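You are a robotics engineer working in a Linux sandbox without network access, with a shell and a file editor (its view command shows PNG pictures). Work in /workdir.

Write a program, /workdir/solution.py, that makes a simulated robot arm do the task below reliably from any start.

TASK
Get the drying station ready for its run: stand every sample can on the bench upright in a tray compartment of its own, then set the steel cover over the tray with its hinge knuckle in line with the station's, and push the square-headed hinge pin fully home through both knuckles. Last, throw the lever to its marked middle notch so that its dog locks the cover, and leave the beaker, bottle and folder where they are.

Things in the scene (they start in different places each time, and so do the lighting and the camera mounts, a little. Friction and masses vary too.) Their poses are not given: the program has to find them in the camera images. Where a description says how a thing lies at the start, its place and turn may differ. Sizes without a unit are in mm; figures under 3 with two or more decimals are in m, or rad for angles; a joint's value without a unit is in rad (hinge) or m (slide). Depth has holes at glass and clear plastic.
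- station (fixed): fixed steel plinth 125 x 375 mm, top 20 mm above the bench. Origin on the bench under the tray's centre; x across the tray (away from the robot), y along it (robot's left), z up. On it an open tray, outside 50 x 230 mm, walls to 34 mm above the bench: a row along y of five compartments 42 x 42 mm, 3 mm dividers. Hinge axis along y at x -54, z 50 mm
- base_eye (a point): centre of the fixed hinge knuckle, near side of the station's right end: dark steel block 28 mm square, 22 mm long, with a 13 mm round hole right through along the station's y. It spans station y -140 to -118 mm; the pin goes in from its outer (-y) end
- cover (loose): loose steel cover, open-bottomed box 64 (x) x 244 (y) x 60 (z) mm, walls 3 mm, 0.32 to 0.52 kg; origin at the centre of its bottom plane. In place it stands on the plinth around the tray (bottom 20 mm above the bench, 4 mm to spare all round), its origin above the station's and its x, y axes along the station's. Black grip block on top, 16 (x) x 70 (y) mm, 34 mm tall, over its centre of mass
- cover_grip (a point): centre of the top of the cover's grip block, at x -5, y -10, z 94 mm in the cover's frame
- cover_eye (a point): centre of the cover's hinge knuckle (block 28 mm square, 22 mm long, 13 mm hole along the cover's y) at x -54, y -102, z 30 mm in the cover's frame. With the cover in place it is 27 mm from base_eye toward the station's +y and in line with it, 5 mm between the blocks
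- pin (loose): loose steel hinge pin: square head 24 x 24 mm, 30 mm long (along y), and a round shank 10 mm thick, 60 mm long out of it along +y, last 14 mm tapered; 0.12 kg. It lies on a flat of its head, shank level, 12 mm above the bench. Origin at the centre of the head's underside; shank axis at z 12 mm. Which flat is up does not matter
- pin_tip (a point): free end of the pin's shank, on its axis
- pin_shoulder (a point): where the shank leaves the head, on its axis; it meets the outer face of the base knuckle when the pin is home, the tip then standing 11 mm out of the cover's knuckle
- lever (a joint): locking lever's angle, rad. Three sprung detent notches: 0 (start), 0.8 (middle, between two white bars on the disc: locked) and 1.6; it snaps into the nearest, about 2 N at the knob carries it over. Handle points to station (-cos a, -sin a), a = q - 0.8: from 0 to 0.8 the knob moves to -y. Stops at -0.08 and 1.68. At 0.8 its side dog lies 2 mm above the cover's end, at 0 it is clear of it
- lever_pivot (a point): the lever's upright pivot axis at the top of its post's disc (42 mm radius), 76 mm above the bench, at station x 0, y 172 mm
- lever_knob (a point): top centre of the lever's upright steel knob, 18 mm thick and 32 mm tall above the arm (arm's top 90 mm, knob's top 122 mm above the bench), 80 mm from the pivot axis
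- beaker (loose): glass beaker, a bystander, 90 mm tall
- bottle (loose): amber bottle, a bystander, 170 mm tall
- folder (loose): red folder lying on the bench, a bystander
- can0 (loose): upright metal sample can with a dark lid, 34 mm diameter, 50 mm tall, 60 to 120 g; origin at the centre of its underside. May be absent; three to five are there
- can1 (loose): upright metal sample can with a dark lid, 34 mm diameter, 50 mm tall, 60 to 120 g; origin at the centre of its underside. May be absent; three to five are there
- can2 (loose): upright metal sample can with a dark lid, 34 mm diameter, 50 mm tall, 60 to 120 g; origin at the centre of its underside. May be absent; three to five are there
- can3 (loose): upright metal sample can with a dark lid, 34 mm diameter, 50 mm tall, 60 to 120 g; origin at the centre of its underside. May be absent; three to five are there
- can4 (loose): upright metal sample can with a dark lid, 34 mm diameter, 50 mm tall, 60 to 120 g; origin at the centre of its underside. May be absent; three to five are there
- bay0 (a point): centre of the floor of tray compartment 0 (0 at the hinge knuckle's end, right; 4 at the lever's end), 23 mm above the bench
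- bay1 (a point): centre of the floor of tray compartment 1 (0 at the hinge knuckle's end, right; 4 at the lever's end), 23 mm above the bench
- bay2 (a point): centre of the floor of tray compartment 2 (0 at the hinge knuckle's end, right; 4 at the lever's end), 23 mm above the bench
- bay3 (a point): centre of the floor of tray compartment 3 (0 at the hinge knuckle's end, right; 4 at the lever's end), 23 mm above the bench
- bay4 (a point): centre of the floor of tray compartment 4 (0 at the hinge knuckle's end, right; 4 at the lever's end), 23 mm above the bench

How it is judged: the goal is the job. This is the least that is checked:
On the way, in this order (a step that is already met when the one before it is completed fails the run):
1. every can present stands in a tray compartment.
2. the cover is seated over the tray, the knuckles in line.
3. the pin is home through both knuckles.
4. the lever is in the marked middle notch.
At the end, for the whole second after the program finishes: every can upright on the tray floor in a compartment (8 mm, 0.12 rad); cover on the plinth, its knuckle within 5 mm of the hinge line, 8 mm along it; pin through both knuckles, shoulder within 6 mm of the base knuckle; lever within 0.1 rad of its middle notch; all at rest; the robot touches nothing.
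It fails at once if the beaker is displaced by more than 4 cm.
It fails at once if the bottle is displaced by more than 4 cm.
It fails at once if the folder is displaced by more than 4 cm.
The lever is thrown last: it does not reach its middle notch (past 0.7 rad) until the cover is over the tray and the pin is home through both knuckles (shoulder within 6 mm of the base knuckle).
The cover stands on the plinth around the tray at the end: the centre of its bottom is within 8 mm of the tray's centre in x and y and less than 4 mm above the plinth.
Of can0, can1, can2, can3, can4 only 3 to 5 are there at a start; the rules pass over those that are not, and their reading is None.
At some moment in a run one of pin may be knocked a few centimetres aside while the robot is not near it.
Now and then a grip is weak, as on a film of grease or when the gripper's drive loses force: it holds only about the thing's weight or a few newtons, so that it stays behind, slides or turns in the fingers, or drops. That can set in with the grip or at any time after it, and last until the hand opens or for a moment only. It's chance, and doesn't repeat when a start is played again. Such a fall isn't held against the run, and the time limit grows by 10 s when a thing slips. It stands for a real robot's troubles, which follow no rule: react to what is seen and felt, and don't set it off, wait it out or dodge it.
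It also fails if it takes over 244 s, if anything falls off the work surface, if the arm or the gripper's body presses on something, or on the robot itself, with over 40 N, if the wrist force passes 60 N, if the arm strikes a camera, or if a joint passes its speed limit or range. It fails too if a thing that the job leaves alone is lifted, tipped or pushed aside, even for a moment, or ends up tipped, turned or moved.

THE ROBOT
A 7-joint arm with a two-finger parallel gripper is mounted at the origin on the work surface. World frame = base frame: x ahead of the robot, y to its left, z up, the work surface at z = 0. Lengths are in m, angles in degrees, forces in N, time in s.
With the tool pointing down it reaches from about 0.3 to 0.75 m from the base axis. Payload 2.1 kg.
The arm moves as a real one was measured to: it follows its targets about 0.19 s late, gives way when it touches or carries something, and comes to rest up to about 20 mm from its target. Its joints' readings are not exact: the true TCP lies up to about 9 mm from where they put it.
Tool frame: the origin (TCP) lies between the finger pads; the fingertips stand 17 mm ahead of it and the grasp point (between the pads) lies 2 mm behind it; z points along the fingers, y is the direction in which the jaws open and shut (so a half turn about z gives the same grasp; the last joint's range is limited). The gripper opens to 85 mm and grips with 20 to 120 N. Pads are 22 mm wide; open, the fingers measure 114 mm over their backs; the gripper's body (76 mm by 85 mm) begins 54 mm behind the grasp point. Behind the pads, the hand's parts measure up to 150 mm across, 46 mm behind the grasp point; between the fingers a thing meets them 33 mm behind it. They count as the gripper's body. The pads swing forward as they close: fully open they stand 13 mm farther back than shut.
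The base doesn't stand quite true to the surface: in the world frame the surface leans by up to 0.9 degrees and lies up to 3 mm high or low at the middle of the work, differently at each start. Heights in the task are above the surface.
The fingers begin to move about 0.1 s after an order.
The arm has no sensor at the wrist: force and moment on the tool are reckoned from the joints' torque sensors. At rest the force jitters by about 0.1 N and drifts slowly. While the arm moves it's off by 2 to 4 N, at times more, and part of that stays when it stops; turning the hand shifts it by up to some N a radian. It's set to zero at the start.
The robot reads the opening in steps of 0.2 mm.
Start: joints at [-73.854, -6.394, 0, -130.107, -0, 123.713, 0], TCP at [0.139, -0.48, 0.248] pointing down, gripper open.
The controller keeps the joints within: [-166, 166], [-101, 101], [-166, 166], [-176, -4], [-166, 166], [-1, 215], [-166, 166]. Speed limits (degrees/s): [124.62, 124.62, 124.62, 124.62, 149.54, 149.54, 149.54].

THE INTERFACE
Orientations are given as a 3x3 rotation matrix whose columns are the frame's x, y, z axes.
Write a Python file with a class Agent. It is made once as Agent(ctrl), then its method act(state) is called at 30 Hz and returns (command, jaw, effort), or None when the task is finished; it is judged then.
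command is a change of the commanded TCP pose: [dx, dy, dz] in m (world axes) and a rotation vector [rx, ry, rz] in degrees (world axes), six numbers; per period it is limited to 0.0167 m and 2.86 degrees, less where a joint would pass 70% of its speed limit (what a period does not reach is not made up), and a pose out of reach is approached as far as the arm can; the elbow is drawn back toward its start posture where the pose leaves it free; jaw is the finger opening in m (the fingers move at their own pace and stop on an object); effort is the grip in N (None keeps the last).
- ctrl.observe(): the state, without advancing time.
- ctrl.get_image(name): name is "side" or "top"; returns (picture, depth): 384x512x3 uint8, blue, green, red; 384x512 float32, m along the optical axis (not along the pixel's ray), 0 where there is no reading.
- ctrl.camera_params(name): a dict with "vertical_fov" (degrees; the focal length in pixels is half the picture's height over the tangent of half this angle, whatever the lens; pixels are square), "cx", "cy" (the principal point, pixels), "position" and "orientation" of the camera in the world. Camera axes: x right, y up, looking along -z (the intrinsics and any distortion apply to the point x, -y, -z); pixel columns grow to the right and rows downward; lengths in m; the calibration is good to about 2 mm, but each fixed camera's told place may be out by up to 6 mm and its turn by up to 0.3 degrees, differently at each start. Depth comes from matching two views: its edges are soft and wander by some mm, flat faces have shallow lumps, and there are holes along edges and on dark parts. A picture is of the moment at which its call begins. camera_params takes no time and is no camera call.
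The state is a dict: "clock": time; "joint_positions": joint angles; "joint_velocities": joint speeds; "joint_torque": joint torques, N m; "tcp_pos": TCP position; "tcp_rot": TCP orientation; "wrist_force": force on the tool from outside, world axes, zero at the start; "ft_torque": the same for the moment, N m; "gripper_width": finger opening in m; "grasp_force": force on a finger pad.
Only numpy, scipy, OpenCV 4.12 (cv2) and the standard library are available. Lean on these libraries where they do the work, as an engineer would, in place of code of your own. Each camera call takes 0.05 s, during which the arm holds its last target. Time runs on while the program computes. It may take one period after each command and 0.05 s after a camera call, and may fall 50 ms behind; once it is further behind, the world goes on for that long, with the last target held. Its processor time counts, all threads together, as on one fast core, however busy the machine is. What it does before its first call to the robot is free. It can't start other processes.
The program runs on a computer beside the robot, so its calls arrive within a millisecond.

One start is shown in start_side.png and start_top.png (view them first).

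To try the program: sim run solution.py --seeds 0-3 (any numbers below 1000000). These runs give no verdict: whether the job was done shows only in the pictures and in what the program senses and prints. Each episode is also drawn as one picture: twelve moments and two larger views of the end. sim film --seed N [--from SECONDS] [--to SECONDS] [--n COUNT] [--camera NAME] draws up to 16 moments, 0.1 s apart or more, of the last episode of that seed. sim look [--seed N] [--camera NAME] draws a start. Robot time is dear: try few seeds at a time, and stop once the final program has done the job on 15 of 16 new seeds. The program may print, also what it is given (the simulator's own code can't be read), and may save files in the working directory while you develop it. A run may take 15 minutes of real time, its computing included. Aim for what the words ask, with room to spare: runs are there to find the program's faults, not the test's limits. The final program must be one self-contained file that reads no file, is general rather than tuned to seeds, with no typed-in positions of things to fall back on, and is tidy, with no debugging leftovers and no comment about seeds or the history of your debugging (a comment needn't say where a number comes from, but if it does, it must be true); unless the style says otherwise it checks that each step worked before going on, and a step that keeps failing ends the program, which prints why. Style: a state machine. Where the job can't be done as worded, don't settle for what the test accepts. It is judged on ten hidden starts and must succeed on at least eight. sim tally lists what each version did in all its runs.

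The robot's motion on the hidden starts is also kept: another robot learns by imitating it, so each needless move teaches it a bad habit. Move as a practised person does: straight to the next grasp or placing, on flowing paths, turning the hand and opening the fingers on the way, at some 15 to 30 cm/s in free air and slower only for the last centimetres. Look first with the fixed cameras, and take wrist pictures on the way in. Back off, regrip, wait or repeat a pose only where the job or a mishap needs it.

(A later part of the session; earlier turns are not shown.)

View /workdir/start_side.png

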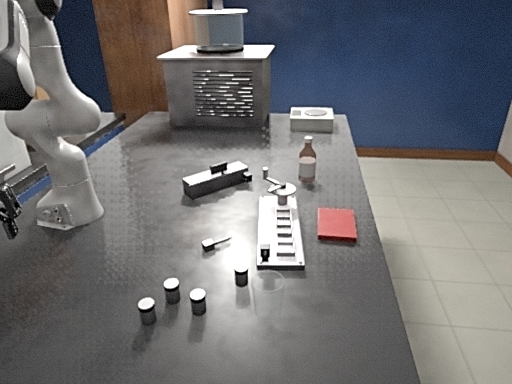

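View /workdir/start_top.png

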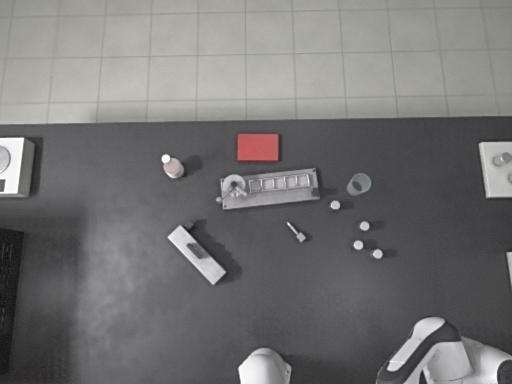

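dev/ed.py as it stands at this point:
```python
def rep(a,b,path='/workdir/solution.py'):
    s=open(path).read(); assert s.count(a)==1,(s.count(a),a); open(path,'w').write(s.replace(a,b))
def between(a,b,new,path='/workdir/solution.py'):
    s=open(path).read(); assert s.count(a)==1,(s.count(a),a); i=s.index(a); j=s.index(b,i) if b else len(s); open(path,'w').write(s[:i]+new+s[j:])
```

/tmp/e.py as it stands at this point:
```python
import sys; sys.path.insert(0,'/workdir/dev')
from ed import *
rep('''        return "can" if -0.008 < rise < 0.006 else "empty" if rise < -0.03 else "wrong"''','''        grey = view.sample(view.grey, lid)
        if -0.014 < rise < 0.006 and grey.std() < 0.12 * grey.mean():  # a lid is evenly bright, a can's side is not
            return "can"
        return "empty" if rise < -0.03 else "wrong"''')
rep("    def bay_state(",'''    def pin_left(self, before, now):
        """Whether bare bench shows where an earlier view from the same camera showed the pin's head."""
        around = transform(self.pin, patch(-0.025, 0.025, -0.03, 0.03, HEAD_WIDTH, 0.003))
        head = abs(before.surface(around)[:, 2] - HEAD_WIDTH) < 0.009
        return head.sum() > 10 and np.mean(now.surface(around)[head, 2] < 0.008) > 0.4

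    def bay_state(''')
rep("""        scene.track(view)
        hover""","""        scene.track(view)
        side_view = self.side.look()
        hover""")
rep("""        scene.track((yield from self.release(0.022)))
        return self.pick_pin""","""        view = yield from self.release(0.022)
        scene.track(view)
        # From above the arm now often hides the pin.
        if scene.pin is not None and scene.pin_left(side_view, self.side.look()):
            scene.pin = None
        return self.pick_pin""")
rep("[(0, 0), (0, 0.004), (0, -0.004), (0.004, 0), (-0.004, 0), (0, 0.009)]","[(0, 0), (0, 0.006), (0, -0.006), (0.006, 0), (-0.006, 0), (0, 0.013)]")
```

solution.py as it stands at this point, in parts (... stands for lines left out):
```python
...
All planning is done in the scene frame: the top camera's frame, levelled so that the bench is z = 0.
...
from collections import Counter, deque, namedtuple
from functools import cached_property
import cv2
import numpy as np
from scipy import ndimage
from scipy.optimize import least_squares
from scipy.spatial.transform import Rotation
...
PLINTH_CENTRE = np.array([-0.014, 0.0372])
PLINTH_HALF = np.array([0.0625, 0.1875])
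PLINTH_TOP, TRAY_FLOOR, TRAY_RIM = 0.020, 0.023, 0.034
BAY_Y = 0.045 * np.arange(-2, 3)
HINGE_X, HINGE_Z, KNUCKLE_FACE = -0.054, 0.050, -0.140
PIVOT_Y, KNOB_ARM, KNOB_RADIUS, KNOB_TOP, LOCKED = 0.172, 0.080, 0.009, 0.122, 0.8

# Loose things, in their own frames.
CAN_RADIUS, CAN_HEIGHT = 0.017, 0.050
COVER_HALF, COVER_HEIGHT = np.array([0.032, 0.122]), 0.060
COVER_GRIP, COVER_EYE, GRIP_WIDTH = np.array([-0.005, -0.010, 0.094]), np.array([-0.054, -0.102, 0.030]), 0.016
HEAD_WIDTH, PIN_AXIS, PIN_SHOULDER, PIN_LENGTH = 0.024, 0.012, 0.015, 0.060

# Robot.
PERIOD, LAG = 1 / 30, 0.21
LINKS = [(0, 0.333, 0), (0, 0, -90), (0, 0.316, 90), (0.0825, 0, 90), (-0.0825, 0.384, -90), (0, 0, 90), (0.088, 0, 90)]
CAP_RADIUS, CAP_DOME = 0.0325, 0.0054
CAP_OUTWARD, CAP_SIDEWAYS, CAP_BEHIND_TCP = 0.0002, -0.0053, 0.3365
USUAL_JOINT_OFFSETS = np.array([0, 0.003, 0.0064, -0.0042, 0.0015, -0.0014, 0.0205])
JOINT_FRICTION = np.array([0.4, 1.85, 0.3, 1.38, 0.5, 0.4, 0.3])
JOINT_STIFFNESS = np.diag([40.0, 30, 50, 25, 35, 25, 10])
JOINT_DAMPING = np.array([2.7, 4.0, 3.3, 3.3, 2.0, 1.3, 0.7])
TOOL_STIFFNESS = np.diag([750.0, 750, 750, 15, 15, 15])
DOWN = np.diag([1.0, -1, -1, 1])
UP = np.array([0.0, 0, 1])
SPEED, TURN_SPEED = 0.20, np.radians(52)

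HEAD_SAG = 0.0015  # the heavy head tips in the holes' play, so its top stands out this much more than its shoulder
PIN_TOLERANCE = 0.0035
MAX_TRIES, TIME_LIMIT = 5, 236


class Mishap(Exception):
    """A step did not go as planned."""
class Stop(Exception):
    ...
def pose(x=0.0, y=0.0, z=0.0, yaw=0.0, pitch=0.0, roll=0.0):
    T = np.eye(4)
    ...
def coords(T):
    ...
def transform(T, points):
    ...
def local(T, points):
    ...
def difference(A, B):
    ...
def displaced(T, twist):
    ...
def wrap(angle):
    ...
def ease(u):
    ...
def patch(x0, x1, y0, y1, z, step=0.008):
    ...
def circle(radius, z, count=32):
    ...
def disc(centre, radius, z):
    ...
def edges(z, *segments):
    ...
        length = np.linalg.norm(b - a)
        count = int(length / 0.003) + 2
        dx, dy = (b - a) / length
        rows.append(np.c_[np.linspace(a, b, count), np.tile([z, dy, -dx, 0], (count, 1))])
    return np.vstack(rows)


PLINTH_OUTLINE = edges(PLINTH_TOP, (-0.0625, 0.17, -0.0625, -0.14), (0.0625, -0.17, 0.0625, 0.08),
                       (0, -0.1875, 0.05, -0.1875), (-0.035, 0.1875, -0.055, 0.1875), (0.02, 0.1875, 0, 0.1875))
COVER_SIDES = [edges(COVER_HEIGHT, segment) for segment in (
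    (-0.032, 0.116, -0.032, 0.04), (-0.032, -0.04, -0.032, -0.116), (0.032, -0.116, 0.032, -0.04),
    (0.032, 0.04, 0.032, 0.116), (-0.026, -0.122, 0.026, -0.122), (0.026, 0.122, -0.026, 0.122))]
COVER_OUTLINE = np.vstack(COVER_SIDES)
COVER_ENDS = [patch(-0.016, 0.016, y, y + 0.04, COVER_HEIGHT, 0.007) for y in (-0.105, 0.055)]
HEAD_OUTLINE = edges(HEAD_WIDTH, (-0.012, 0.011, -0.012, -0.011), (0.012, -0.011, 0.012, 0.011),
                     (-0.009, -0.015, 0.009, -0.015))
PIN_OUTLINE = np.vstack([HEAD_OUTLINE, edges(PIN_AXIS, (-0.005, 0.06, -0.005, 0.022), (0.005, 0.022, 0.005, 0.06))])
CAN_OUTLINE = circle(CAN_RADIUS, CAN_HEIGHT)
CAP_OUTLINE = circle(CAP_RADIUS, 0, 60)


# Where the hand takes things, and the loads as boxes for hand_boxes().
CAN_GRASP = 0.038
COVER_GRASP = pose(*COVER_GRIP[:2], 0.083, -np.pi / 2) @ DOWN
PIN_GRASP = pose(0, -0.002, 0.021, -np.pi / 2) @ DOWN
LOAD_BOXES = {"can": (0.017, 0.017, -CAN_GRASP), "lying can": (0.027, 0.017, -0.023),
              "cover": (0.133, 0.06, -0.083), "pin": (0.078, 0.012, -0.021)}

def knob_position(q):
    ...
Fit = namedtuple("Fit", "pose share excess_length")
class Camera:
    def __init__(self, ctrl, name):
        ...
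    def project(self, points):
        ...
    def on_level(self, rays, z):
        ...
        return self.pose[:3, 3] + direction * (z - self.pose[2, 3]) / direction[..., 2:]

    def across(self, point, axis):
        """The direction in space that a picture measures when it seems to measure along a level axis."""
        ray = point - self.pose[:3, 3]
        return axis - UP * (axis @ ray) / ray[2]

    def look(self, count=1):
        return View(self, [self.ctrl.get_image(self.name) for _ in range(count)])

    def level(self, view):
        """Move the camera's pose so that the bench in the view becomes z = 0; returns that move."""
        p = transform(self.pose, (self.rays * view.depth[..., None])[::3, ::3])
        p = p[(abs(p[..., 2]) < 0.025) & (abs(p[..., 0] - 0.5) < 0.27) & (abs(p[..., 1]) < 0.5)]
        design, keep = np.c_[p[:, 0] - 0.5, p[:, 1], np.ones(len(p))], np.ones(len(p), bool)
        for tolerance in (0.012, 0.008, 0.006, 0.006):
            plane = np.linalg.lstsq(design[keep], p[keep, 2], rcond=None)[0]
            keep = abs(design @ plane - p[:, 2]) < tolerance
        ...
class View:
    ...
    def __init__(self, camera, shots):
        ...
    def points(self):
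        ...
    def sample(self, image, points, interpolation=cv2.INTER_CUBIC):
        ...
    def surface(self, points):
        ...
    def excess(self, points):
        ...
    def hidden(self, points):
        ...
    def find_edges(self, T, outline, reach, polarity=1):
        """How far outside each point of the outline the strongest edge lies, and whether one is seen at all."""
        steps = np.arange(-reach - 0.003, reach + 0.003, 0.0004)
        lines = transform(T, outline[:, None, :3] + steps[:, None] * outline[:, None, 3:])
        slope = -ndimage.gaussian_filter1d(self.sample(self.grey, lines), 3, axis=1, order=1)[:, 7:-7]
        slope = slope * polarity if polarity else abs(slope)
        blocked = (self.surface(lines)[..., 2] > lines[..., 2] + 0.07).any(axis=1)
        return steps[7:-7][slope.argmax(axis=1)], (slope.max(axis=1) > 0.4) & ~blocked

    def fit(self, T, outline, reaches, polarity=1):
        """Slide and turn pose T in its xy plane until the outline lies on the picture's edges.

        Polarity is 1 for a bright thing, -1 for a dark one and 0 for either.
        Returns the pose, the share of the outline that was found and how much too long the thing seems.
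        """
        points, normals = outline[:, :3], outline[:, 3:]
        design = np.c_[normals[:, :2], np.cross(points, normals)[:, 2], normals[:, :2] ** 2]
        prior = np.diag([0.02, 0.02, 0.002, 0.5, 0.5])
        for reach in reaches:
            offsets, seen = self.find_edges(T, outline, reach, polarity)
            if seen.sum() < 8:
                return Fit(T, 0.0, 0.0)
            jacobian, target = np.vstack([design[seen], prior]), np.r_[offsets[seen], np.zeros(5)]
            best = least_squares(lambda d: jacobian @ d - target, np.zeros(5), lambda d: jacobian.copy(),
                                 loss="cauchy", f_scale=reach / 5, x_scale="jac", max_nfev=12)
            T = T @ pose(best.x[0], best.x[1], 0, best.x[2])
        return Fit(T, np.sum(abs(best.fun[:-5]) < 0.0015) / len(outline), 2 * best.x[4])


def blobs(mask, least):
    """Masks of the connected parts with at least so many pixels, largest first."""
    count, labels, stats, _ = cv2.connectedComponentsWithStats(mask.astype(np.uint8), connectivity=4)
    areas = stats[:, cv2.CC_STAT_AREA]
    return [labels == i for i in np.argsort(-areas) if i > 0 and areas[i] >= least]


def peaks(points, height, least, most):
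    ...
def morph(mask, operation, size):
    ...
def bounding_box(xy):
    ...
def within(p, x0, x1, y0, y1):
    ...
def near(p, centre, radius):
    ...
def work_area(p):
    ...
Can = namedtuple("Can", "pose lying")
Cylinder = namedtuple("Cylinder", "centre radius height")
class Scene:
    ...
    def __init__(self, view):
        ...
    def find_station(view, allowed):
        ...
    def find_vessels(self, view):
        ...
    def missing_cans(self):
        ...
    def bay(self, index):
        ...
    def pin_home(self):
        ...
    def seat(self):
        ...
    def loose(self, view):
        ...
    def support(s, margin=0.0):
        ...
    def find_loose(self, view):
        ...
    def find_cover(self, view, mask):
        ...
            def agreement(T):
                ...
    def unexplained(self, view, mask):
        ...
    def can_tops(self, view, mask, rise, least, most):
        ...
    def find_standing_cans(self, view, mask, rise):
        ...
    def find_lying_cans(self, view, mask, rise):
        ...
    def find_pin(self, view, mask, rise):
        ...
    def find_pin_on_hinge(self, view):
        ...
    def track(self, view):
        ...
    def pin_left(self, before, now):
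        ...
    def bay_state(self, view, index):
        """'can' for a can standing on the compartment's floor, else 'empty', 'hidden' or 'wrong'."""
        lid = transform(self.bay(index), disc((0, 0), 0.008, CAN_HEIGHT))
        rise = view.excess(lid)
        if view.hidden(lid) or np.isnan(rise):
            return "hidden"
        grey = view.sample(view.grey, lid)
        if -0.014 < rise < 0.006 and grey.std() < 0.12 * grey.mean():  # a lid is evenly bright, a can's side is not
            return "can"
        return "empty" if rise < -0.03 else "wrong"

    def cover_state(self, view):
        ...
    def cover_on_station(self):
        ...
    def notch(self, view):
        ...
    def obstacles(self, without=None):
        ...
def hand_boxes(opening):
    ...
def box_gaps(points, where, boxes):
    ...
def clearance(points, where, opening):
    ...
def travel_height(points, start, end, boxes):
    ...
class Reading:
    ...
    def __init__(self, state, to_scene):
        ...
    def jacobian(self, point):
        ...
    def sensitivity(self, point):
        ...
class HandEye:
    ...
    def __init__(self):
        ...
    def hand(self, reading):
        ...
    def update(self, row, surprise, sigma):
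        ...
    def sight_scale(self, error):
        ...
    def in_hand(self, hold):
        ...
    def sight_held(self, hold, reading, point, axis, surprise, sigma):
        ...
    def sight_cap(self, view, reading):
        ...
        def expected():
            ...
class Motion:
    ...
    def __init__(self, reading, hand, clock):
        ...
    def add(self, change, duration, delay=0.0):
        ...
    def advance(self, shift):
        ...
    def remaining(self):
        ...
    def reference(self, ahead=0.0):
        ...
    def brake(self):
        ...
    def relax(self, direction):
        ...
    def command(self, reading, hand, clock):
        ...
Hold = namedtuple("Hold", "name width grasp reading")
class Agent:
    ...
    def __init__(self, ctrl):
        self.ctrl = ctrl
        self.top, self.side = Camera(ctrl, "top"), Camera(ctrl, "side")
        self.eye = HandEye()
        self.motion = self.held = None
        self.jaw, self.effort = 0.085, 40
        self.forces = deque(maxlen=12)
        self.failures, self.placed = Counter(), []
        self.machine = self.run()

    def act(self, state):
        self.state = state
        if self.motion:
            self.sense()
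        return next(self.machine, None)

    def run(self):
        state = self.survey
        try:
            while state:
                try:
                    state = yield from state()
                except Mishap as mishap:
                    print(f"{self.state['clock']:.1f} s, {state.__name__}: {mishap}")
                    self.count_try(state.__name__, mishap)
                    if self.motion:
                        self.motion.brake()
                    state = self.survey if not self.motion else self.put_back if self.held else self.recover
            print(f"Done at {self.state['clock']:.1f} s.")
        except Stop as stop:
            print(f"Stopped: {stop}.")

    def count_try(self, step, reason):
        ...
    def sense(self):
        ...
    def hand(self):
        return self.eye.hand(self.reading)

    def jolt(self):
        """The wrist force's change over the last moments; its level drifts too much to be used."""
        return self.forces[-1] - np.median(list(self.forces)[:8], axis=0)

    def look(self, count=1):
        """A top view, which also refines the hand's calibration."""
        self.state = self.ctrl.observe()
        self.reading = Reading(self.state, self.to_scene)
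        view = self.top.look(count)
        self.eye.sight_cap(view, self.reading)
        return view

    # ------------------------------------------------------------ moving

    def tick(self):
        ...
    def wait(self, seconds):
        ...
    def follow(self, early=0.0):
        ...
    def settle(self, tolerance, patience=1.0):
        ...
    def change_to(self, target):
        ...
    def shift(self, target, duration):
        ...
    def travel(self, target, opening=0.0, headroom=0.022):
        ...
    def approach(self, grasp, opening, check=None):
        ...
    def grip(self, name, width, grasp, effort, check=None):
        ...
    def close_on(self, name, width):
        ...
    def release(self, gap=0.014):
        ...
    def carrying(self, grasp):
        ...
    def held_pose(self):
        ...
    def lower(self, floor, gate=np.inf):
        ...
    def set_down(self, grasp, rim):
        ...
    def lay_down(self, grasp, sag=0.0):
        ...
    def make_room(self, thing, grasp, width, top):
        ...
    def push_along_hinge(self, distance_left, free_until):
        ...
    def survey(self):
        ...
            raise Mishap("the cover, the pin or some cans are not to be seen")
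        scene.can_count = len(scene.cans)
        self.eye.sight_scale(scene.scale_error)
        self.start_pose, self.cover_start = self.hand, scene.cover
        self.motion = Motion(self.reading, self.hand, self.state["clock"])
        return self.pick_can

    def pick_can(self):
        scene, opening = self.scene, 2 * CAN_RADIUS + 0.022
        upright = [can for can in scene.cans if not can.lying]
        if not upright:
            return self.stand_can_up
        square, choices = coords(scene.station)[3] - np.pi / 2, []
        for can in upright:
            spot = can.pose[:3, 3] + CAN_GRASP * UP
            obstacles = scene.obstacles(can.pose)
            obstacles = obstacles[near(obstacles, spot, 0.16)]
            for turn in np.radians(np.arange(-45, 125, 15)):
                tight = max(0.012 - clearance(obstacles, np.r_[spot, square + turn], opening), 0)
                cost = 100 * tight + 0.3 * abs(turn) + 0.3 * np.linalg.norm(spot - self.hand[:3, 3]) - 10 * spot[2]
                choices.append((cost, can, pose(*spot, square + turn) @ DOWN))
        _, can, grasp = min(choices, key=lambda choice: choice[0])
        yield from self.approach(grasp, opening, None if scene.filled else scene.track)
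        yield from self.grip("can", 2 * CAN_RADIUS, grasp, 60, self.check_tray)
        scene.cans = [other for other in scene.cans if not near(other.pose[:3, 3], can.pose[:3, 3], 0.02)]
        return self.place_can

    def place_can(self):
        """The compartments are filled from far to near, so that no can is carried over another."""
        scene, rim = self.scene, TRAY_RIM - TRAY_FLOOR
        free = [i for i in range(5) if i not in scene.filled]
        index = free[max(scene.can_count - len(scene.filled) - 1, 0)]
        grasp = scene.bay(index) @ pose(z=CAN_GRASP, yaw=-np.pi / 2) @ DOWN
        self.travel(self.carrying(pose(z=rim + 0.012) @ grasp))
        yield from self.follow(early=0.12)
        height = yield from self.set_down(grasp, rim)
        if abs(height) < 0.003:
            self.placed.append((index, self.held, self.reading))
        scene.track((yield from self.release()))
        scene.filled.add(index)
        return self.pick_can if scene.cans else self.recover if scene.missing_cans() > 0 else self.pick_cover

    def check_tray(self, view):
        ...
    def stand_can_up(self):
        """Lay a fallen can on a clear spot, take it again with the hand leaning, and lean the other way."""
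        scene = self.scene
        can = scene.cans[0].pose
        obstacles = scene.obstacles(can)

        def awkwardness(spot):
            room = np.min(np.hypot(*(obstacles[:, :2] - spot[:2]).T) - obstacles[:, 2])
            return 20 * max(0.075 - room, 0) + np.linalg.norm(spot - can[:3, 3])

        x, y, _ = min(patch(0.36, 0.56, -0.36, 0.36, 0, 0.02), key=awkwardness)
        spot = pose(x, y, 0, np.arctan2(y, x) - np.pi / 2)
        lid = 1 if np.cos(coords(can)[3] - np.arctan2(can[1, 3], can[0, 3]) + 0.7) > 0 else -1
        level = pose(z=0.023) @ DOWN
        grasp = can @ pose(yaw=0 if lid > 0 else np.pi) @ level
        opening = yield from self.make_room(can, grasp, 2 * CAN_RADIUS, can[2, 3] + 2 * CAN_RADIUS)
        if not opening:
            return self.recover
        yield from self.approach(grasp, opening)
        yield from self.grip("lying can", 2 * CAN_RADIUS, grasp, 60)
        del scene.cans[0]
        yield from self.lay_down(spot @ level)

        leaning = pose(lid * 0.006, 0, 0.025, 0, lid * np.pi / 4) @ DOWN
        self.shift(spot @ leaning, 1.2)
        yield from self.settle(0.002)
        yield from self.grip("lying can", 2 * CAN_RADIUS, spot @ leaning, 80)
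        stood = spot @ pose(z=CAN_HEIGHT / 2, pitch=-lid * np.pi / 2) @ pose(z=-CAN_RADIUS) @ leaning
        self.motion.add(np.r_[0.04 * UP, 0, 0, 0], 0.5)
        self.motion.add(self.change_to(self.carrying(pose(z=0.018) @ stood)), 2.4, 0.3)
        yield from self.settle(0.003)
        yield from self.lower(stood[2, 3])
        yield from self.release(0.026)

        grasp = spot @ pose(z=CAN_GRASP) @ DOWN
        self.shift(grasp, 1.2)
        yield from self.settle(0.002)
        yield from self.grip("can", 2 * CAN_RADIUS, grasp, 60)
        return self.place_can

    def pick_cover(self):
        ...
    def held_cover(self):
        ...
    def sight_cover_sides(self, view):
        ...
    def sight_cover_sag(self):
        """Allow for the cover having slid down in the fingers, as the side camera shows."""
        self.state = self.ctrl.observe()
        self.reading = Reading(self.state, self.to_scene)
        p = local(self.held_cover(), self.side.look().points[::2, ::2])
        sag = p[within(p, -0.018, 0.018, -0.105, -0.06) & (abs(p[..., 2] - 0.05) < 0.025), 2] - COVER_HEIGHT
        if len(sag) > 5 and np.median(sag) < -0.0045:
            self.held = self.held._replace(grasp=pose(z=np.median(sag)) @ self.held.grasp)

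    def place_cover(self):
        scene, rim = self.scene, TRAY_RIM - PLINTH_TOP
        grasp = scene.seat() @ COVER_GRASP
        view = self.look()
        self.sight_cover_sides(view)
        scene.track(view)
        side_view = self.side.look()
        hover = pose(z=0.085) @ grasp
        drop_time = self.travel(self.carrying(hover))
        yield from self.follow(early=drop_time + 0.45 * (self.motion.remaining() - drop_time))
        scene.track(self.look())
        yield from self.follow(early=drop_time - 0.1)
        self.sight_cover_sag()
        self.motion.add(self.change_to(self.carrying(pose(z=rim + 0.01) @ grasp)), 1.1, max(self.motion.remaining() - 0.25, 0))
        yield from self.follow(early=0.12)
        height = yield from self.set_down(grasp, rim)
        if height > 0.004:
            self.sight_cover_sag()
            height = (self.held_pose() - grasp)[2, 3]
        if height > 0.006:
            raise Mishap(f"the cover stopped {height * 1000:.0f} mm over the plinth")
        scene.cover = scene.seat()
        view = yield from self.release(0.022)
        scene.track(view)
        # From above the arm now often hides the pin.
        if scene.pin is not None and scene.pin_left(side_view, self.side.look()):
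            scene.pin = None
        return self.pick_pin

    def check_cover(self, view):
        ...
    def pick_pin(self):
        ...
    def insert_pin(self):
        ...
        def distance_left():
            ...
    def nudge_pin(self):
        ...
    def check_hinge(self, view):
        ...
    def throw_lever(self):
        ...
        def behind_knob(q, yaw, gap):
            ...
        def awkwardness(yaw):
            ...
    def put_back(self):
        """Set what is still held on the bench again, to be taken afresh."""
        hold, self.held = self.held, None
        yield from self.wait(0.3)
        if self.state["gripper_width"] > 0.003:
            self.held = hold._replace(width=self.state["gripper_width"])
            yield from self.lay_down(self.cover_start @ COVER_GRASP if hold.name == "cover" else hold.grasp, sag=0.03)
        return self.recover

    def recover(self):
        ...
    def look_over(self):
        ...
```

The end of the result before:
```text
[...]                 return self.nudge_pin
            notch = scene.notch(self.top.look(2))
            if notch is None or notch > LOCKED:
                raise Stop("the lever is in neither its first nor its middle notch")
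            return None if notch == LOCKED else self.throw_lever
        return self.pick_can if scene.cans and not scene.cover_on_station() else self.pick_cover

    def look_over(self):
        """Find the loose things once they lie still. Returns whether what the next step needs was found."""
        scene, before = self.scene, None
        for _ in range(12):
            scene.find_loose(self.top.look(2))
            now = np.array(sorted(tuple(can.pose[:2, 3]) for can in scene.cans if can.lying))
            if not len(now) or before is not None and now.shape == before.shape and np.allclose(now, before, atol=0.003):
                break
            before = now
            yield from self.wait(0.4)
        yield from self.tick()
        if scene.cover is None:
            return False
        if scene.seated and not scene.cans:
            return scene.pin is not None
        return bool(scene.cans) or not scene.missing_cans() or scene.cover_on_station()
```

```bash
cd /workdir; cat > /tmp/e.py <<'E'
import sys; sys.path.insert(0,'/workdir/dev')
from ed import *
rep("0.12 * grey.mean()","0.08 * grey.mean()")
rep("        if view.hidden(lid) or np.isnan(rise):","        if np.isnan(rise) or view.hidden(transform(self.bay(index), disc((0, 0), 0.026, CAN_HEIGHT))):")
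rep("        self.sight_cover_sides(view)\n        scene.track(view)\n","        self.sight_cover_sides(view)\n        self.check_tray(view)\n")
rep("COVER_HALF, COVER_HEIGHT = np.array([0.032, 0.122]), 0.060","COVER_HEIGHT = 0.060")
rep("        slope = -ndimage","        slope = -polarity * ndimage"); rep("        slope = slope * polarity if polarity else abs(slope)\n","")
rep("Polarity is 1 for a bright thing, -1 for a dark one and 0 for either.","Polarity is 1 for a thing brighter than its surroundings and -1 for a darker one.")
rep("    count, labels, stats, _ =","    _, labels, stats, _ =")
rep("HEAD_SAG = 0.0015  # the heavy head tips in the holes' play, so its top stands out this much more than its shoulder","HEAD_SAG = 0.0015  # allowance for the head tipping in the holes' play, its top then standing out more than its shoulder")
rep("""        if not upright:
            return self.stand_can_up""","""        if not upright or any(can.lying and can.pose[2, 3] > 0 for can in scene.cans):
            return self.stand_can_up""")
rep("    def pick_can(self):\n",'    def pick_can(self):\n        """Take the handiest can with room for the fingers; one that has come to rest on the station goes first."""\n')
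rep("        can = scene.cans[0].pose\n","        scene.cans.sort(key=lambda can: (not can.lying, -can.pose[2, 3]))\n        can = scene.cans[0].pose\n")
rep("""        if self.state["gripper_width"] > 0.003:
            self.held""","""        in_hinge = np.linalg.norm((self.hand - self.scene.pin_home() @ PIN_GRASP)[:3, 3]) < PIN_LENGTH + 0.004
        if hold.name == "pin" and in_hinge:
            yield from self.release(0.028)
        elif self.state["gripper_width"] > 0.003:
            self.held""")
rep('''"""Set what is still held on the bench again, to be taken afresh."""''','''"""Set what is still held on the bench again, to be taken afresh. A pin that is in the hinge is left there."""''')
rep("        return self.pick_can if scene.cans else self.recover if scene.missing_cans() > 0 else self.pick_cover","        if scene.cans:\n            return self.pick_can\n        return self.recover if scene.missing_cans() > 0 else self.pick_cover")
rep("""                    if self.motion:
                        self.motion.brake()
                    state = self.survey if not self.motion else self.put_back if self.held else self.recover
""","""                    if self.motion:
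                        self.motion.brake()
                        state = self.put_back if self.held else self.recover
""")
rep("""        self.top, self.side = Camera(ctrl, "top"), Camera(ctrl, "side")
        self.eye = HandEye()
        self.motion = self.held = None
""","""        self.top = self.side = self.scene = self.to_scene = self.start_pose = self.cover_start = None
        self.state = self.reading = self.motion = self.held = None
        self.eye = HandEye()
""")
rep("""    def look(self, count=1):
        \"\"\"A top view, which also refines the hand's calibration.\"\"\"
        self.state = self.ctrl.observe()
        self.reading = Reading(self.state, self.to_scene)
        view = self.top.look(count)
""","""    def look(self):
        \"\"\"A top view, which also refines the hand's calibration.\"\"\"
        view = self.snapshot(self.top)
""")
rep("    def look(self):\n        \"\"\"A top",'''    def snapshot(self, camera):
        """A view, with the arm's reading brought up to its moment."""
        self.state = self.ctrl.observe()
        self.reading = Reading(self.state, self.to_scene)
        return camera.look()

    def look(self):
        """A top''')
rep("""        self.state = self.ctrl.observe()
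        self.reading = Reading(self.state, self.to_scene)
        p = local(self.held_cover(), self.side.look().points[::2, ::2])""","""        points = self.snapshot(self.side).points[::2, ::2]
        p = local(self.held_cover(), points)""")
rep("# Where the hand takes things, and the loads as boxes for hand_boxes().","# Where the hand takes things, and the held things as boxes like those of hand_boxes().")
rep("CAP_OUTLINE = circle(CAP_RADIUS, 0, 60)\n\n\n","CAP_OUTLINE = circle(CAP_RADIUS, 0, 60)\n\n")
rep("\n\nPLINTH_OUTLINE =","\n\n# Edges and faces that the cameras look for; the plinth's are about its own centre.\nPLINTH_OUTLINE =")
E
python3 /tmp/e.py; sed -n 350,700p solution.py
cat > dev/sv.py <<'E'
exec(open('/workdir/solution.py').read())
_A=Agent
class Agent(_A):
    def pick_can(s):
        sc=s.scene; f=lambda T: np.round(coords(T)[[0,1,2,3]]*[1e3,1e3,1e3,57.3]).astype(int).tolist()
        cl=[round(1e3*max(clearance(sc.obstacles(c.pose),np.r_[c.pose[:2,3],.038,y],.056) for y in np.radians(np.arange(0,180,15)))) for c in sc.cans]
        print('R',f(sc.station),f(sc.cover),f(sc.pin),cl,[round(v.radius*1e3) for v in sc.vessels],sc.folder is not None,sc.cover_on_station(),round(sc.scale_error*1e3,1))
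        im=cv2.resize(s.top.look().colour.astype(np.uint8),None,fx=1.5,fy=1.5)
        for u in s.top.project(sc.obstacles()): im[int(u[1]*1.5+.7),int(u[0]*1.5+.7)]=(0,255,0)
        cv2.imwrite('/workdir/data/o%d.png'%int(s.top.pose[0,3]*1e7),im[170:470,150:630])
        return None
        yield
E
sim run dev/sv.py --seeds 100-127 | grep -v -e peaks -e printed -e Done -e "^seed"
```

```text
        vessels = []
        for part in blobs(work_area(p) & ~arm & (abs(p[..., 2] - 0.165) < 0.02), 12)[:1]:
            vessels.append(Cylinder(p[part][:, :2].mean(axis=0), 0.036, 0.17))
        for part in blobs(morph(holes, cv2.MORPH_CLOSE, 9), 120):
            box, width, _ = bounding_box(camera.on_level(camera.rays[part], 0.045)[:, :2])
            centre = box[:3, 3]
            if work_area(centre) and width > 0.045 and not any(near(centre, v.centre, 0.06) for v in vessels):
                vessels.append(Cylinder(centre[:2], width / 2 + 0.003, 0.09))
        return vessels

    def missing_cans(self):
        return self.can_count - len(self.cans) - len(self.filled)

    def bay(self, index):
        return self.station @ pose(0, BAY_Y[index], TRAY_FLOOR)

    def pin_home(self):
        return self.station @ pose(HINGE_X, KNUCKLE_FACE - PIN_SHOULDER, HINGE_Z - PIN_AXIS)

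    def seat(self):
        return self.station @ pose(z=PLINTH_TOP)

    def loose(self, view):
        """Mask of the pixels that may show a can, the cover or the pin, and their height over what is below."""
        p = view.points
        s = cv2.transform(p, np.linalg.inv(self.station)[:3])
        shade = (p[..., 2] > 0.18).astype(np.uint8)
        for vessel in self.vessels:
            hull = view.camera.project(np.vstack([disc(vessel.centre, vessel.radius - 0.006, z) for z in (0, vessel.height)]))
            cv2.fillConvexPoly(shade, cv2.convexHull(hull.round().astype(np.int32)), 1)
        mask = work_area(p) & ~morph(shade, cv2.MORPH_DILATE, 7)
        mask &= ~near(s, (0, PIVOT_Y), 0.052) & ~(within(s, -0.1, 0, 0.118, 0.25) & (p[..., 2] > 0.03))
        mask &= ~within(s, HINGE_X - 0.021, HINGE_X + 0.021, KNUCKLE_FACE - 0.007, KNUCKLE_FACE + 0.03)
        if self.folder:
            box, width, length = self.folder
            f = cv2.transform(p, np.linalg.inv(box)[:3])
            mask &= ~((abs(f[..., :2]) < [width / 2 + 0.012, length / 2 + 0.012]).all(axis=-1) & (p[..., 2] < 0.03))
        return mask, p[..., 2] - self.support(s, margin=0.007)

    @staticmethod
    def support(s, margin=0.0):
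        """Height of the station's top at points in its frame."""
        x, y = abs(s[..., 0] - PLINTH_CENTRE[0]), abs(s[..., 1] - PLINTH_CENTRE[1])
        height = PLINTH_TOP * ((x < PLINTH_HALF[0] + margin) & (y < PLINTH_HALF[1] + margin))
        return np.where((abs(s[..., 0]) < 0.025 + margin) & (abs(s[..., 1]) < 0.115 + margin), TRAY_RIM, height)

    def find_loose(self, view):
        mask, rise = self.loose(view)
        self.seated = self.cover_state(view) == "seated"
        self.cover = self.seat() if self.seated else self.find_cover(view, mask)
        if self.cover is not None and not self.cover_on_station():
            self.filled = {i for i in range(5) if self.bay_state(view, i) == "can"}
        self.pin_out = self.find_pin_on_hinge(view) if self.seated else None
        self.cans = []
        if self.pin_out is not None:
            self.pin = self.pin_home() @ pose(y=-self.pin_out)
            return
        self.cans = self.find_standing_cans(view, mask, rise)
        self.pin = self.find_pin(view, mask, rise)
        if self.pin is not None:
            mask = mask & ~within(cv2.transform(view.points, np.linalg.inv(self.pin)[:3]), -0.02, 0.02, -0.023, 0.08)
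        self.cans += self.find_lying_cans(view, mask, rise)[:max(self.missing_cans(), 0)]

    def find_cover(self, view, mask):
        p = view.points
        high = mask & (p[..., 2] > 0.045)
        for part in blobs(morph(morph(high, cv2.MORPH_CLOSE, 5), cv2.MORPH_OPEN, 13), 500):
            top = p[morph(part, cv2.MORPH_ERODE, 5) & high]
            centre = np.median(top, axis=0)
            design = np.c_[top[:, :2] - centre[:2], np.ones(len(top))]
            plane = least_squares(lambda c: design @ c - top[:, 2], [0, 0, centre[2]], loss="cauchy", f_scale=0.002).x
            if abs(plane[2] - COVER_HEIGHT) < 0.006 and np.hypot(*plane[:2]) < 0.15:
                plane = np.array([0, 0, COVER_HEIGHT])
            frame = pose(*centre[:2], plane[2], 0, -np.arctan(plane[0]), np.arctan(plane[1]))
            face = local(frame, p[part & high])
            box, _, length = bounding_box(face[abs(face[:, 2]) < 0.008, :2])
            if length < 0.2:
                continue
            cover, share, _ = view.fit(frame @ box @ pose(z=-COVER_HEIGHT), COVER_OUTLINE, (0.014, 0.007, 0.004, 0.003))
            marks = np.vstack([patch(-0.009, 0.009, -0.007, 0.007, 0.014, 0.003) + COVER_EYE,
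                               patch(-0.004, 0.004, -0.032, 0.032, 0, 0.005) + COVER_GRIP])

            def agreement(T):
                expected = transform(T, marks)
                return np.nansum(np.exp(-((view.surface(expected) - expected)[:, 2] / 0.015) ** 2))

            cover = max((cover, cover @ pose(yaw=np.pi)), key=agreement)
            if share > 0.4 and view.excess(transform(cover, marks[-30:])) > -0.022:
                return cover
        return None

    def unexplained(self, view, mask):
        """The part of the mask that the cover and the standing cans do not account for."""
        if self.cover is not None:
            c = cv2.transform(view.points, np.linalg.inv(self.cover)[:3])
            mask = mask & ~within(c, -0.043, 0.043, -0.133, 0.133) & ~within(c, -0.078, -0.03, -0.123, -0.081)
        for T in [can.pose for can in self.cans if not can.lying] + [self.bay(index) for index in self.filled]:
            mask = mask & ~near(view.points, T[:3, 3], 0.026)
        return mask

    def can_tops(self, view, mask, rise, least, most):
        """Middle and height of each summit that is broad enough for a can, the floor under it and its area in pixels."""
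        p, mask, tops = view.points, self.unexplained(view, mask), []
        height = cv2.blur(np.where(mask, np.nan_to_num(rise), 0).astype(np.float32), (3, 3))
        for peak, level in peaks(p, height, least, most):
            top = p[mask & near(p, peak, 0.045 if level < 0.04 else 0.03) & (rise > 0.72 * level)]
            if len(top) >= 25:
                centre = np.r_[np.median(top[:, :2], axis=0), np.percentile(top[:, 2], 70)]
                if not any(near(centre, other[0], 0.03) for other in tops):
                    tops.append((centre, float(self.support(local(self.station, centre))), len(top)))
        return tops

    def find_standing_cans(self, view, mask, rise):
        cans = []
        for (x, y, z), floor, _ in self.can_tops(view, mask, rise, 0.036, 0.09):
            base = pose(x, y, floor if abs(z - floor - CAN_HEIGHT) < 0.007 else z - CAN_HEIGHT)
            fitted, share, _ = view.fit(base, CAN_OUTLINE, (0.009, 0.005, 0.003))
            if z - floor > 0.041 and (share > 0.6 or floor > 0):
                cans.append(Can(pose(*(fitted if share > 0.6 else base)[:3, 3]), False))
        return cans

    def find_lying_cans(self, view, mask, rise):
        """Each one's pose is under its middle, x toward the lid."""
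        cans = []
        for (x, y, z), floor, area in self.can_tops(view, mask, rise, 0.02, 0.046):
            if area < 45:
                continue
            # The shine on the body runs along the axis.
            T = pose(x, y, max(z - 2 * CAN_RADIUS, floor - 0.008) if floor else 0)
            grid = np.dstack([*np.meshgrid(*[np.linspace(-0.012, 0.012, 13)] * 2), np.full((13, 13), 0.03)])
            gy, gx = np.gradient(view.sample(view.grey, transform(T, grid)))
            T = T @ pose(yaw=0.5 * np.arctan2(2 * np.sum(gx * gy), np.sum(gx ** 2 - gy ** 2)) + np.pi / 2)
            # The 42 mm of bright body lie off centre, and beyond the dark lid comes its bright rim. One sample per mm.
            strip = np.dstack([*np.meshgrid(np.arange(-50, 51) / 1000, np.arange(-8, 9, 2) / 1000), np.full((9, 101), 0.03)])
            grey = view.sample(view.grey, transform(T, strip)).mean(axis=0)
            slope = ndimage.gaussian_filter1d(grey, 1.5, order=1)
            body = max(range(38, 63), key=lambda i: slope[i - 21] - slope[i + 21])
            rim = {end: grey[body + 30 * end] - (grey[body + 25 * end] + grey[body + 35 * end]) / 2 for end in (1, -1)}
            lid = 1 if (50 - body) / 4 + (rim[1] - rim[-1]) / 15 > 0 else -1
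            cans.append(Can(T @ pose((body - 50 + 4 * lid) / 1000, yaw=0 if lid > 0 else np.pi), True))
        return cans

    def find_pin(self, view, mask, rise):
        """A head with a thin shank out of it, and clear bench around both."""
        mask = self.unexplained(view, mask) & ~morph(rise > 0.1, cv2.MORPH_DILATE, 7)
        rise = np.where(mask, np.nan_to_num(rise), 0).astype(np.float32)
        shank = patch(-0.002, 0.002, 0.026, 0.062, PIN_AXIS + 0.004, 0.004)
        beside = np.vstack([shank + [side, 0.008, -0.016] for side in (-0.018, 0.018)])
        turns = np.array([pose(yaw=yaw)[:3, :3] for yaw in np.radians(np.arange(0, 360, 6))])
        fits = []
        for head, _ in peaks(view.points, cv2.blur(rise, (5, 5)), 0.012, 0.03):
            base = np.r_[head[:2], self.support(local(self.station, head))]
            on, off = (view.sample(rise, base + part @ turns.transpose(0, 2, 1), cv2.INTER_LINEAR) for part in (shank, beside))
            ridge = np.percentile(on, 25, axis=1) - off.mean(axis=1)
            guess = pose(*base, np.radians(6 * ridge.argmax()))
            if ridge.max() > 0.002 and abs(view.excess(transform(guess, shank))) < 0.016:
                fits += [view.fit(guess @ pose(yaw=turn), PIN_OUTLINE, (0.008, 0.005, 0.003)) for turn in (-0.1, 0.1)]
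        best = max(fits, key=lambda fit: fit.share, default=None)
        return best.pose if best and best.share > 0.7 else None

    def find_pin_on_hinge(self, view):
        """How far the pin stands out of the hinge, or None if it is not there."""
        home, top = self.pin_home(), patch(-0.004, 0.004, -0.008, 0.008, HEAD_WIDTH, 0.003)
        fits = []
        for out in np.arange(0.002, 0.05, 0.006):
            if abs(view.excess(transform(home @ pose(y=-out), top)) + 0.004) < 0.011:
                fits.append(view.fit(home @ pose(y=-out), HEAD_OUTLINE, (0.006, 0.004, 0.003)))
        ends = [(fit.share, -local(home, fit.pose[:3, 3])[1]) for fit in fits if fit.share > 0.5]
        return max(ends)[1] - HEAD_SAG if ends else None

    def track(self, view):
        """Follow the cans and the pin where the arm does not hide them."""
        for i, can in enumerate(self.cans):
            if not can.lying and not view.hidden(transform(can.pose, disc((0, 0), 0.03, CAN_HEIGHT))):
                fitted, share, _ = view.fit(can.pose, CAN_OUTLINE, (0.008, 0.004))
                if share > 0.75:
                    self.cans[i] = Can(pose(*fitted[:3, 3]), False)
        if self.pin is not None:
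            if view.hidden(transform(self.pin, patch(-0.018, 0.018, -0.022, 0.07, PIN_AXIS))):
                return
            fitted, share, _ = view.fit(self.pin, PIN_OUTLINE, (0.005, 0.003))
            if share > 0.7:
                self.pin = fitted
                return
        self.pin = self.find_pin(view, *self.loose(view))

    def pin_left(self, before, now):
        """Whether bare bench shows where an earlier view from the same camera showed the pin's head."""
        around = transform(self.pin, patch(-0.025, 0.025, -0.03, 0.03, HEAD_WIDTH, 0.003))
        head = abs(before.surface(around)[:, 2] - HEAD_WIDTH) < 0.009
        return head.sum() > 10 and np.mean(now.surface(around)[head, 2] < 0.008) > 0.4

    def bay_state(self, view, index):
        """'can' for a can standing on the compartment's floor, else 'empty', 'hidden' or 'wrong'."""
        lid = transform(self.bay(index), disc((0, 0), 0.008, CAN_HEIGHT))
        rise = view.excess(lid)
        if np.isnan(rise) or view.hidden(transform(self.bay(index), disc((0, 0), 0.026, CAN_HEIGHT))):
            return "hidden"
        grey = view.sample(view.grey, lid)
        if -0.014 < rise < 0.006 and grey.std() < 0.08 * grey.mean():  # a lid is evenly bright, a can's side is not
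            return "can"
        return "empty" if rise < -0.03 else "wrong"

    def cover_state(self, view):
        """'seated', 'wrong' or 'hidden', by the height of the cover's two ends."""
        ends = [transform(self.seat(), end) for end in COVER_ENDS]
        rises = [view.excess(end) for end in ends if not view.hidden(end)]
        if any(abs(rise) > 0.006 for rise in rises):
            return "wrong"
        return "seated" if len(rises) == 2 else "hidden"

    def cover_on_station(self):
        rim = local(self.station, transform(self.cover, COVER_OUTLINE[:, :3]))
        return self.cover[2, 3] > 0.008 or bool(self.support(rim).any())

    def notch(self, view):
        """The notch in which the lever's knob is seen, or None."""
        p = view.points
        s = local(self.station, p[(p[..., 2] > 0.087) & (p[..., 2] < 0.13)])
        counts = {q: near(s, knob_position(q), 0.028).sum() for q in (0.0, LOCKED, 2 * LOCKED)}
        best = max(counts, key=counts.get)
        return best if counts[best] > 5 else None

    def obstacles(self, without=None):
        """Points on the tops of everything but the thing at the pose `without`."""
        station = [patch(*(PLINTH_CENTRE[0] + PLINTH_HALF[0] * np.array([-1, 1])),
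                         *(PLINTH_CENTRE[1] + PLINTH_HALF[1] * np.array([-1, 1])), PLINTH_TOP, 0.012),
                   patch(-0.025, 0.025, -0.115, 0.115, TRAY_RIM, 0.012),
                   patch(HINGE_X - 0.014, HINGE_X + 0.014, KNUCKLE_FACE, KNUCKLE_FACE + 0.022, HINGE_Z + 0.014),
                   disc((0, PIVOT_Y), 0.042, 0.076), disc((0, PIVOT_Y), 0.014, 0.094),
                   patch(-0.05, -0.035, 0.128, 0.143, 0.088), disc(knob_position(0), KNOB_RADIUS, KNOB_TOP)]
        station += [disc((0, BAY_Y[index]), CAN_RADIUS, TRAY_FLOOR + CAN_HEIGHT) for index in self.filled]
        parts = [transform(self.station, np.vstack(station))] + [disc(*vessel) for vessel in self.vessels]
        if self.folder:
            box, width, length = self.folder
            parts.append(transform(box, patch(-width / 2, width / 2, -length / 2, length / 2, 0.022, 0.015)))
        things = [(can.pose, disc((0, 0), CAN_RADIUS, CAN_HEIGHT)) for can in self.cans]
        things.append((self.pin, patch(-0.012, 0.012, -0.015, 0.075, HEAD_WIDTH)))
        things.append((self.cover, np.vstack([patch(-0.032, 0.032, -0.122, 0.122, COVER_HEIGHT, 0.012),
                                              patch(-0.008, 0.008, -0.035, 0.035, 0) + COVER_GRIP,
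                                              patch(-0.014, 0.014, -0.011, 0.011, 0.014) + COVER_EYE])))
        return np.vstack(parts + [transform(T, top) for T, top in things if T is not None and T is not without])


# ---------------------------------------------------------------- hand clearance

def hand_boxes(opening):
    """The downward hand as boxes open at the top: half sizes along tool x and y, and the underside over the TCP."""
    half = opening / 2
    return [(0.011, half + 0.009, -0.017), (0.016, half + 0.018, 0.012), (0.02, half + 0.033, 0.026),
            (0.02, 0.075, 0.042), (0.04, 0.044, 0.052), (0.1, 0.1, 0.15)]


def box_gaps(points, where, boxes):
    """Level distance from each box to each point, and the point's depth under the box's underside."""
    c, s = np.cos(where[3]), np.sin(where[3])
    offset = points - where[:3]
    across, boxes = abs(offset[:, :2] @ [[c, -s], [s, c]]), np.array(boxes)
    outside = np.maximum(across - boxes[:, None, :2], 0)
    return np.hypot(outside[..., 0], outside[..., 1]), boxes[:, 2:] - offset[:, 2]


def clearance(points, where, opening):
    points = points[near(points, where, 0.16)]
    level, below = box_gaps(points, where, hand_boxes(opening))
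    return np.hypot(level, np.maximum(below, 0)).min(initial=1.0)


def travel_height(points, start, end, boxes):
    """Lowest TCP height at which the boxes pass over all the points on the way."""
    points = points[near(points, (start + end) / 2, np.linalg.norm((end - start)[:2]) / 2 + 0.17)]
    height = -min(box[2] for box in boxes)
    for where in np.linspace(start, end, 14):
        level, below = box_gaps(points, where, boxes)
        height = max(height, (where[2] - below)[level < 0.02].max(initial=0.0))
    return height


# ---------------------------------------------------------------- robot

class Reading:
    """The arm's own account of one moment, in the scene frame."""

    def __init__(self, state, to_scene):
        self.joints = np.radians(state["joint_positions"])
        tool = np.eye(4)
        tool[:3, :3], tool[:3, 3] = state["tcp_rot"], state["tcp_pos"]
        self.tool = to_scene @ tool
        frames = [to_scene]
        for (a, d, twist), q in zip(LINKS, self.joints):
            ct, st, c, s = np.cos(np.radians(twist)), np.sin(np.radians(twist)), np.cos(q), np.sin(q)
            frames.append(frames[-1] @ [[c, -s, 0, a], [s * ct, c * ct, -st, -d * st], [s * st, c * st, ct, d * ct], [0, 0, 0, 1]])
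        frames = np.array(frames[1:])
        self.origins, self.axes = frames[:, :3, 3], frames[:, :3, 2]

    def jacobian(self, point):
        return np.vstack([np.cross(self.axes, point - self.origins).T, self.axes.T])

    def sensitivity(self, point):
        """How a point of the hand moves with the scene's shift, turn and scale and with the joints' offsets."""
        arm, rigid = point - [0.5, 0, 0], np.eye(6)
        rigid[:3, 3:] = np.cross(np.eye(3), arm).T
        return np.c_[rigid, np.r_[arm, 0, 0, 0], self.jacobian(point)]


class HandEye:
    """Kalman filter for the errors between the arm's readings and the scene."""

    def __init__(self):
        self.errors = np.r_[np.zeros(7), USUAL_JOINT_OFFSETS]
        self.covariance = np.diag(np.r_[[0.006] * 3, [0.003] * 3, 0.004, [0.0025] * 7] ** 2)

    def hand(self, reading):
        return displaced(reading.tool, reading.sensitivity(reading.tool[:3, 3]) @ self.errors)

    def update(self, row, surprise, sigma):
        spread = row @ self.covariance @ row + sigma ** 2
        if surprise ** 2 < 12 * spread:
            gain = self.covariance @ row / spread
            self.errors = self.errors + gain * surprise
            self.covariance = self.covariance - np.outer(gain, gain) * spread

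    def sight_scale(self, error):
        self.update(np.eye(len(self.errors))[6], error, 0.0015)

    def in_hand(self, hold):
        """A held thing's grasp frame in the hand. The pads centre and square it; otherwise it stays as it lay."""
        x, _, z, _, pitch, _ = coords(np.linalg.inv(self.hand(hold.reading)) @ hold.grasp)
        return pose(x, 0, z, 0, pitch)

    def sight_held(self, hold, reading, point, axis, surprise, sigma):
        """Take in that a point of the held thing lay farther along an axis than was reckoned."""
        carried = reading.tool[:3, :3] @ np.diag([1, 0, 1]) @ hold.reading.tool[:3, :3].T
        rows = reading.sensitivity(point)[:3] - carried @ hold.reading.sensitivity(hold.grasp[:3, 3])[:3]
        self.update(axis @ rows, surprise, sigma)

    def sight_cap(self, view, reading):
        """Take in where the top camera sees the dark cap on the wrist, above the last joint."""
        outward = (reading.origins[6] - reading.origins[5]) / LINKS[6][0]
        off_axis = pose(*(CAP_OUTWARD * outward + CAP_SIDEWAYS * np.cross(outward, reading.axes[6])))

        def expected():
            return off_axis @ self.hand(reading) @ pose(z=-CAP_BEHIND_TCP) @ DOWN

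        unsure = self.covariance[0, 0] > 0.0055 ** 2
        cap, share, _ = view.fit(expected(), CAP_OUTLINE, (0.016, 0.008, 0.004) if unsure else (0.006, 0.004), polarity=-1)
        if share < 0.5:
            return
        rise = view.excess(transform(cap, disc((0, 0), 0.02, CAP_DOME)))
        centre = cap[:3, 3]
        rows = reading.sensitivity(centre)[:3]
    R [633, 76, 0, -8] [413, 297, 0, 162] [482, 166, 0, 12] [21, 63, 87, 27, 37] [36, 38] True False -0.5
    R [551, 75, 0, 2] [403, 451, 0, 177] [411, 125, 0, 8] [45, 45, 121] [36, 38] True False -0.3
    R [654, -47, 0, -3] [361, 341, 0, 171] [465, -124, 0, 10] [48, 56, 34, 23, 11] [36, 38] True False -5.8
    R [582, -117, 0, 6] [534, 257, 0, 132] [428, 25, 0, -2] [40, 39, 57] [36, 39] True False -1.5
    R [572, -24, 0, -6] [419, 301, 0, 162] [423, -125, 0, 10] [41, 13, 41, 15, 19] [36, 38] True False -5.2
    R [696, 33, 0, 0] [376, 258, 0, 144] [428, 114, 0, -6] [63, 23, 51, 51, 50] [36, 38] True False -7.1
    R [625, -93, 0, -1] [551, 254, 0, 129] [481, 98, 0, 46] [65, 47, 91, 55, 55] [36, 39] True False -4.0
    R [695, 0, 0, 4] [493, 286, 0, 117] [425, -119, 0, -64] [1000, 39, 47, 25] [36, 38] True False 0.5
    R [588, -39, 0, -3] [332, 343, 0, 145] [440, -11, 0, 0] [43, 38, 40] [36, 45] True False -2.1
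    R [542, 102, 0, -3] [377, 415, 0, 170] [413, 192, 0, 38] [64, 14, 27] [36, 42] True False -8.0
    R [673, -37, 0, 0] [512, 263, 0, 115] [420, -73, 0, -67] [52, 59, 61, 60, 36] [36, 42] True False -0.6
    R [657, -3, 0, 2] [376, 353, 0, 142] [490, -4, 0, -51] [101, 101, 11] [36, 38] True False -3.4
    R [540, 93, 0, -8] [332, 409, 0, 156] [435, -177, 0, 24] [12, 70, 49, 59] [36, 38] True False -4.3
    R [688, -75, 0, 2] [377, 377, 0, 147] [479, 57, 0, -15] [90, 60, 75, 54] [36, 38] True False 7.6
    R [633, 51, 0, 4] [448, 390, 0, 168] [447, -58, 0, -3] [91, 65, 36, 29, 29] [36, 39] True False -4.3
    R [682, -17, 0, 5] [361, 266, 0, 142] [545, -101, 0, 2] [42, 30, 30, 42, 66] [36, 38] True False -1.6
    R [620, 105, 0, 8] [336, 300, 0, 160] [457, -108, 0, 41] [23, 29, 66, 29] [36, 39] True False -5.8
    R [690, -30, 0, -3] [358, 355, 0, 149] [529, 168, 0, -50] [46, 46, 55] [36, 38] True False -0.9
    R [644, 20, 0, -5] [495, 257, 0, 146] [483, -35, 0, 27] [49, 16, 45, 68, 103] [36, 39] True False -1.7
    R [683, -22, 0, -6] [396, 381, 0, 146] [478, 21, 0, -29] [40, 87, 45, 45, 99] [36, 39] True False -7.6
    R [654, -13, 0, 3] [504, 272, 0, 163] [485, -10, 0, -7] [35, 40, 64, 53, 76] [36, 38] True False -0.5
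    R [620, 78, 0, 1] [390, 355, 0, 126] [473, -51, 0, 19] [1000, 45, 85] [36, 38] True False -4.6
    R [627, -8, 0, -5] [498, 310, 0, 159] [467, -92, 0, 5] [72, 85, 80] [36, 40] True False -0.8
    R [628, -34, 0, -5] [364, 369, 0, 162] [485, 133, 0, 38] [52, 43, 53, 64] [36, 40] True False 2.5
    R [624, -89, 0, 4] [428, 292, 0, 146] [453, 105, 0, 67] [33, 85, 76] [36, 38] True False 0.8
    R [675, -34, 0, -5] [377, 255, 0, 128] [428, 52, 0, -38] [35, 39, 45, 98, 49] [36, 39] True False -3.3
    R [615, 109, 0, 8] [360, 303, 0, 163] [425, 115, 0, -15] [41, 107, 89] [36, 38] True False -1.8
    R [534, -63, 0, 7] [337, 271, 0, 144] [473, 224, 0, 68] [46, 35, 35] [36, 40] True False 1.9
28 run
```

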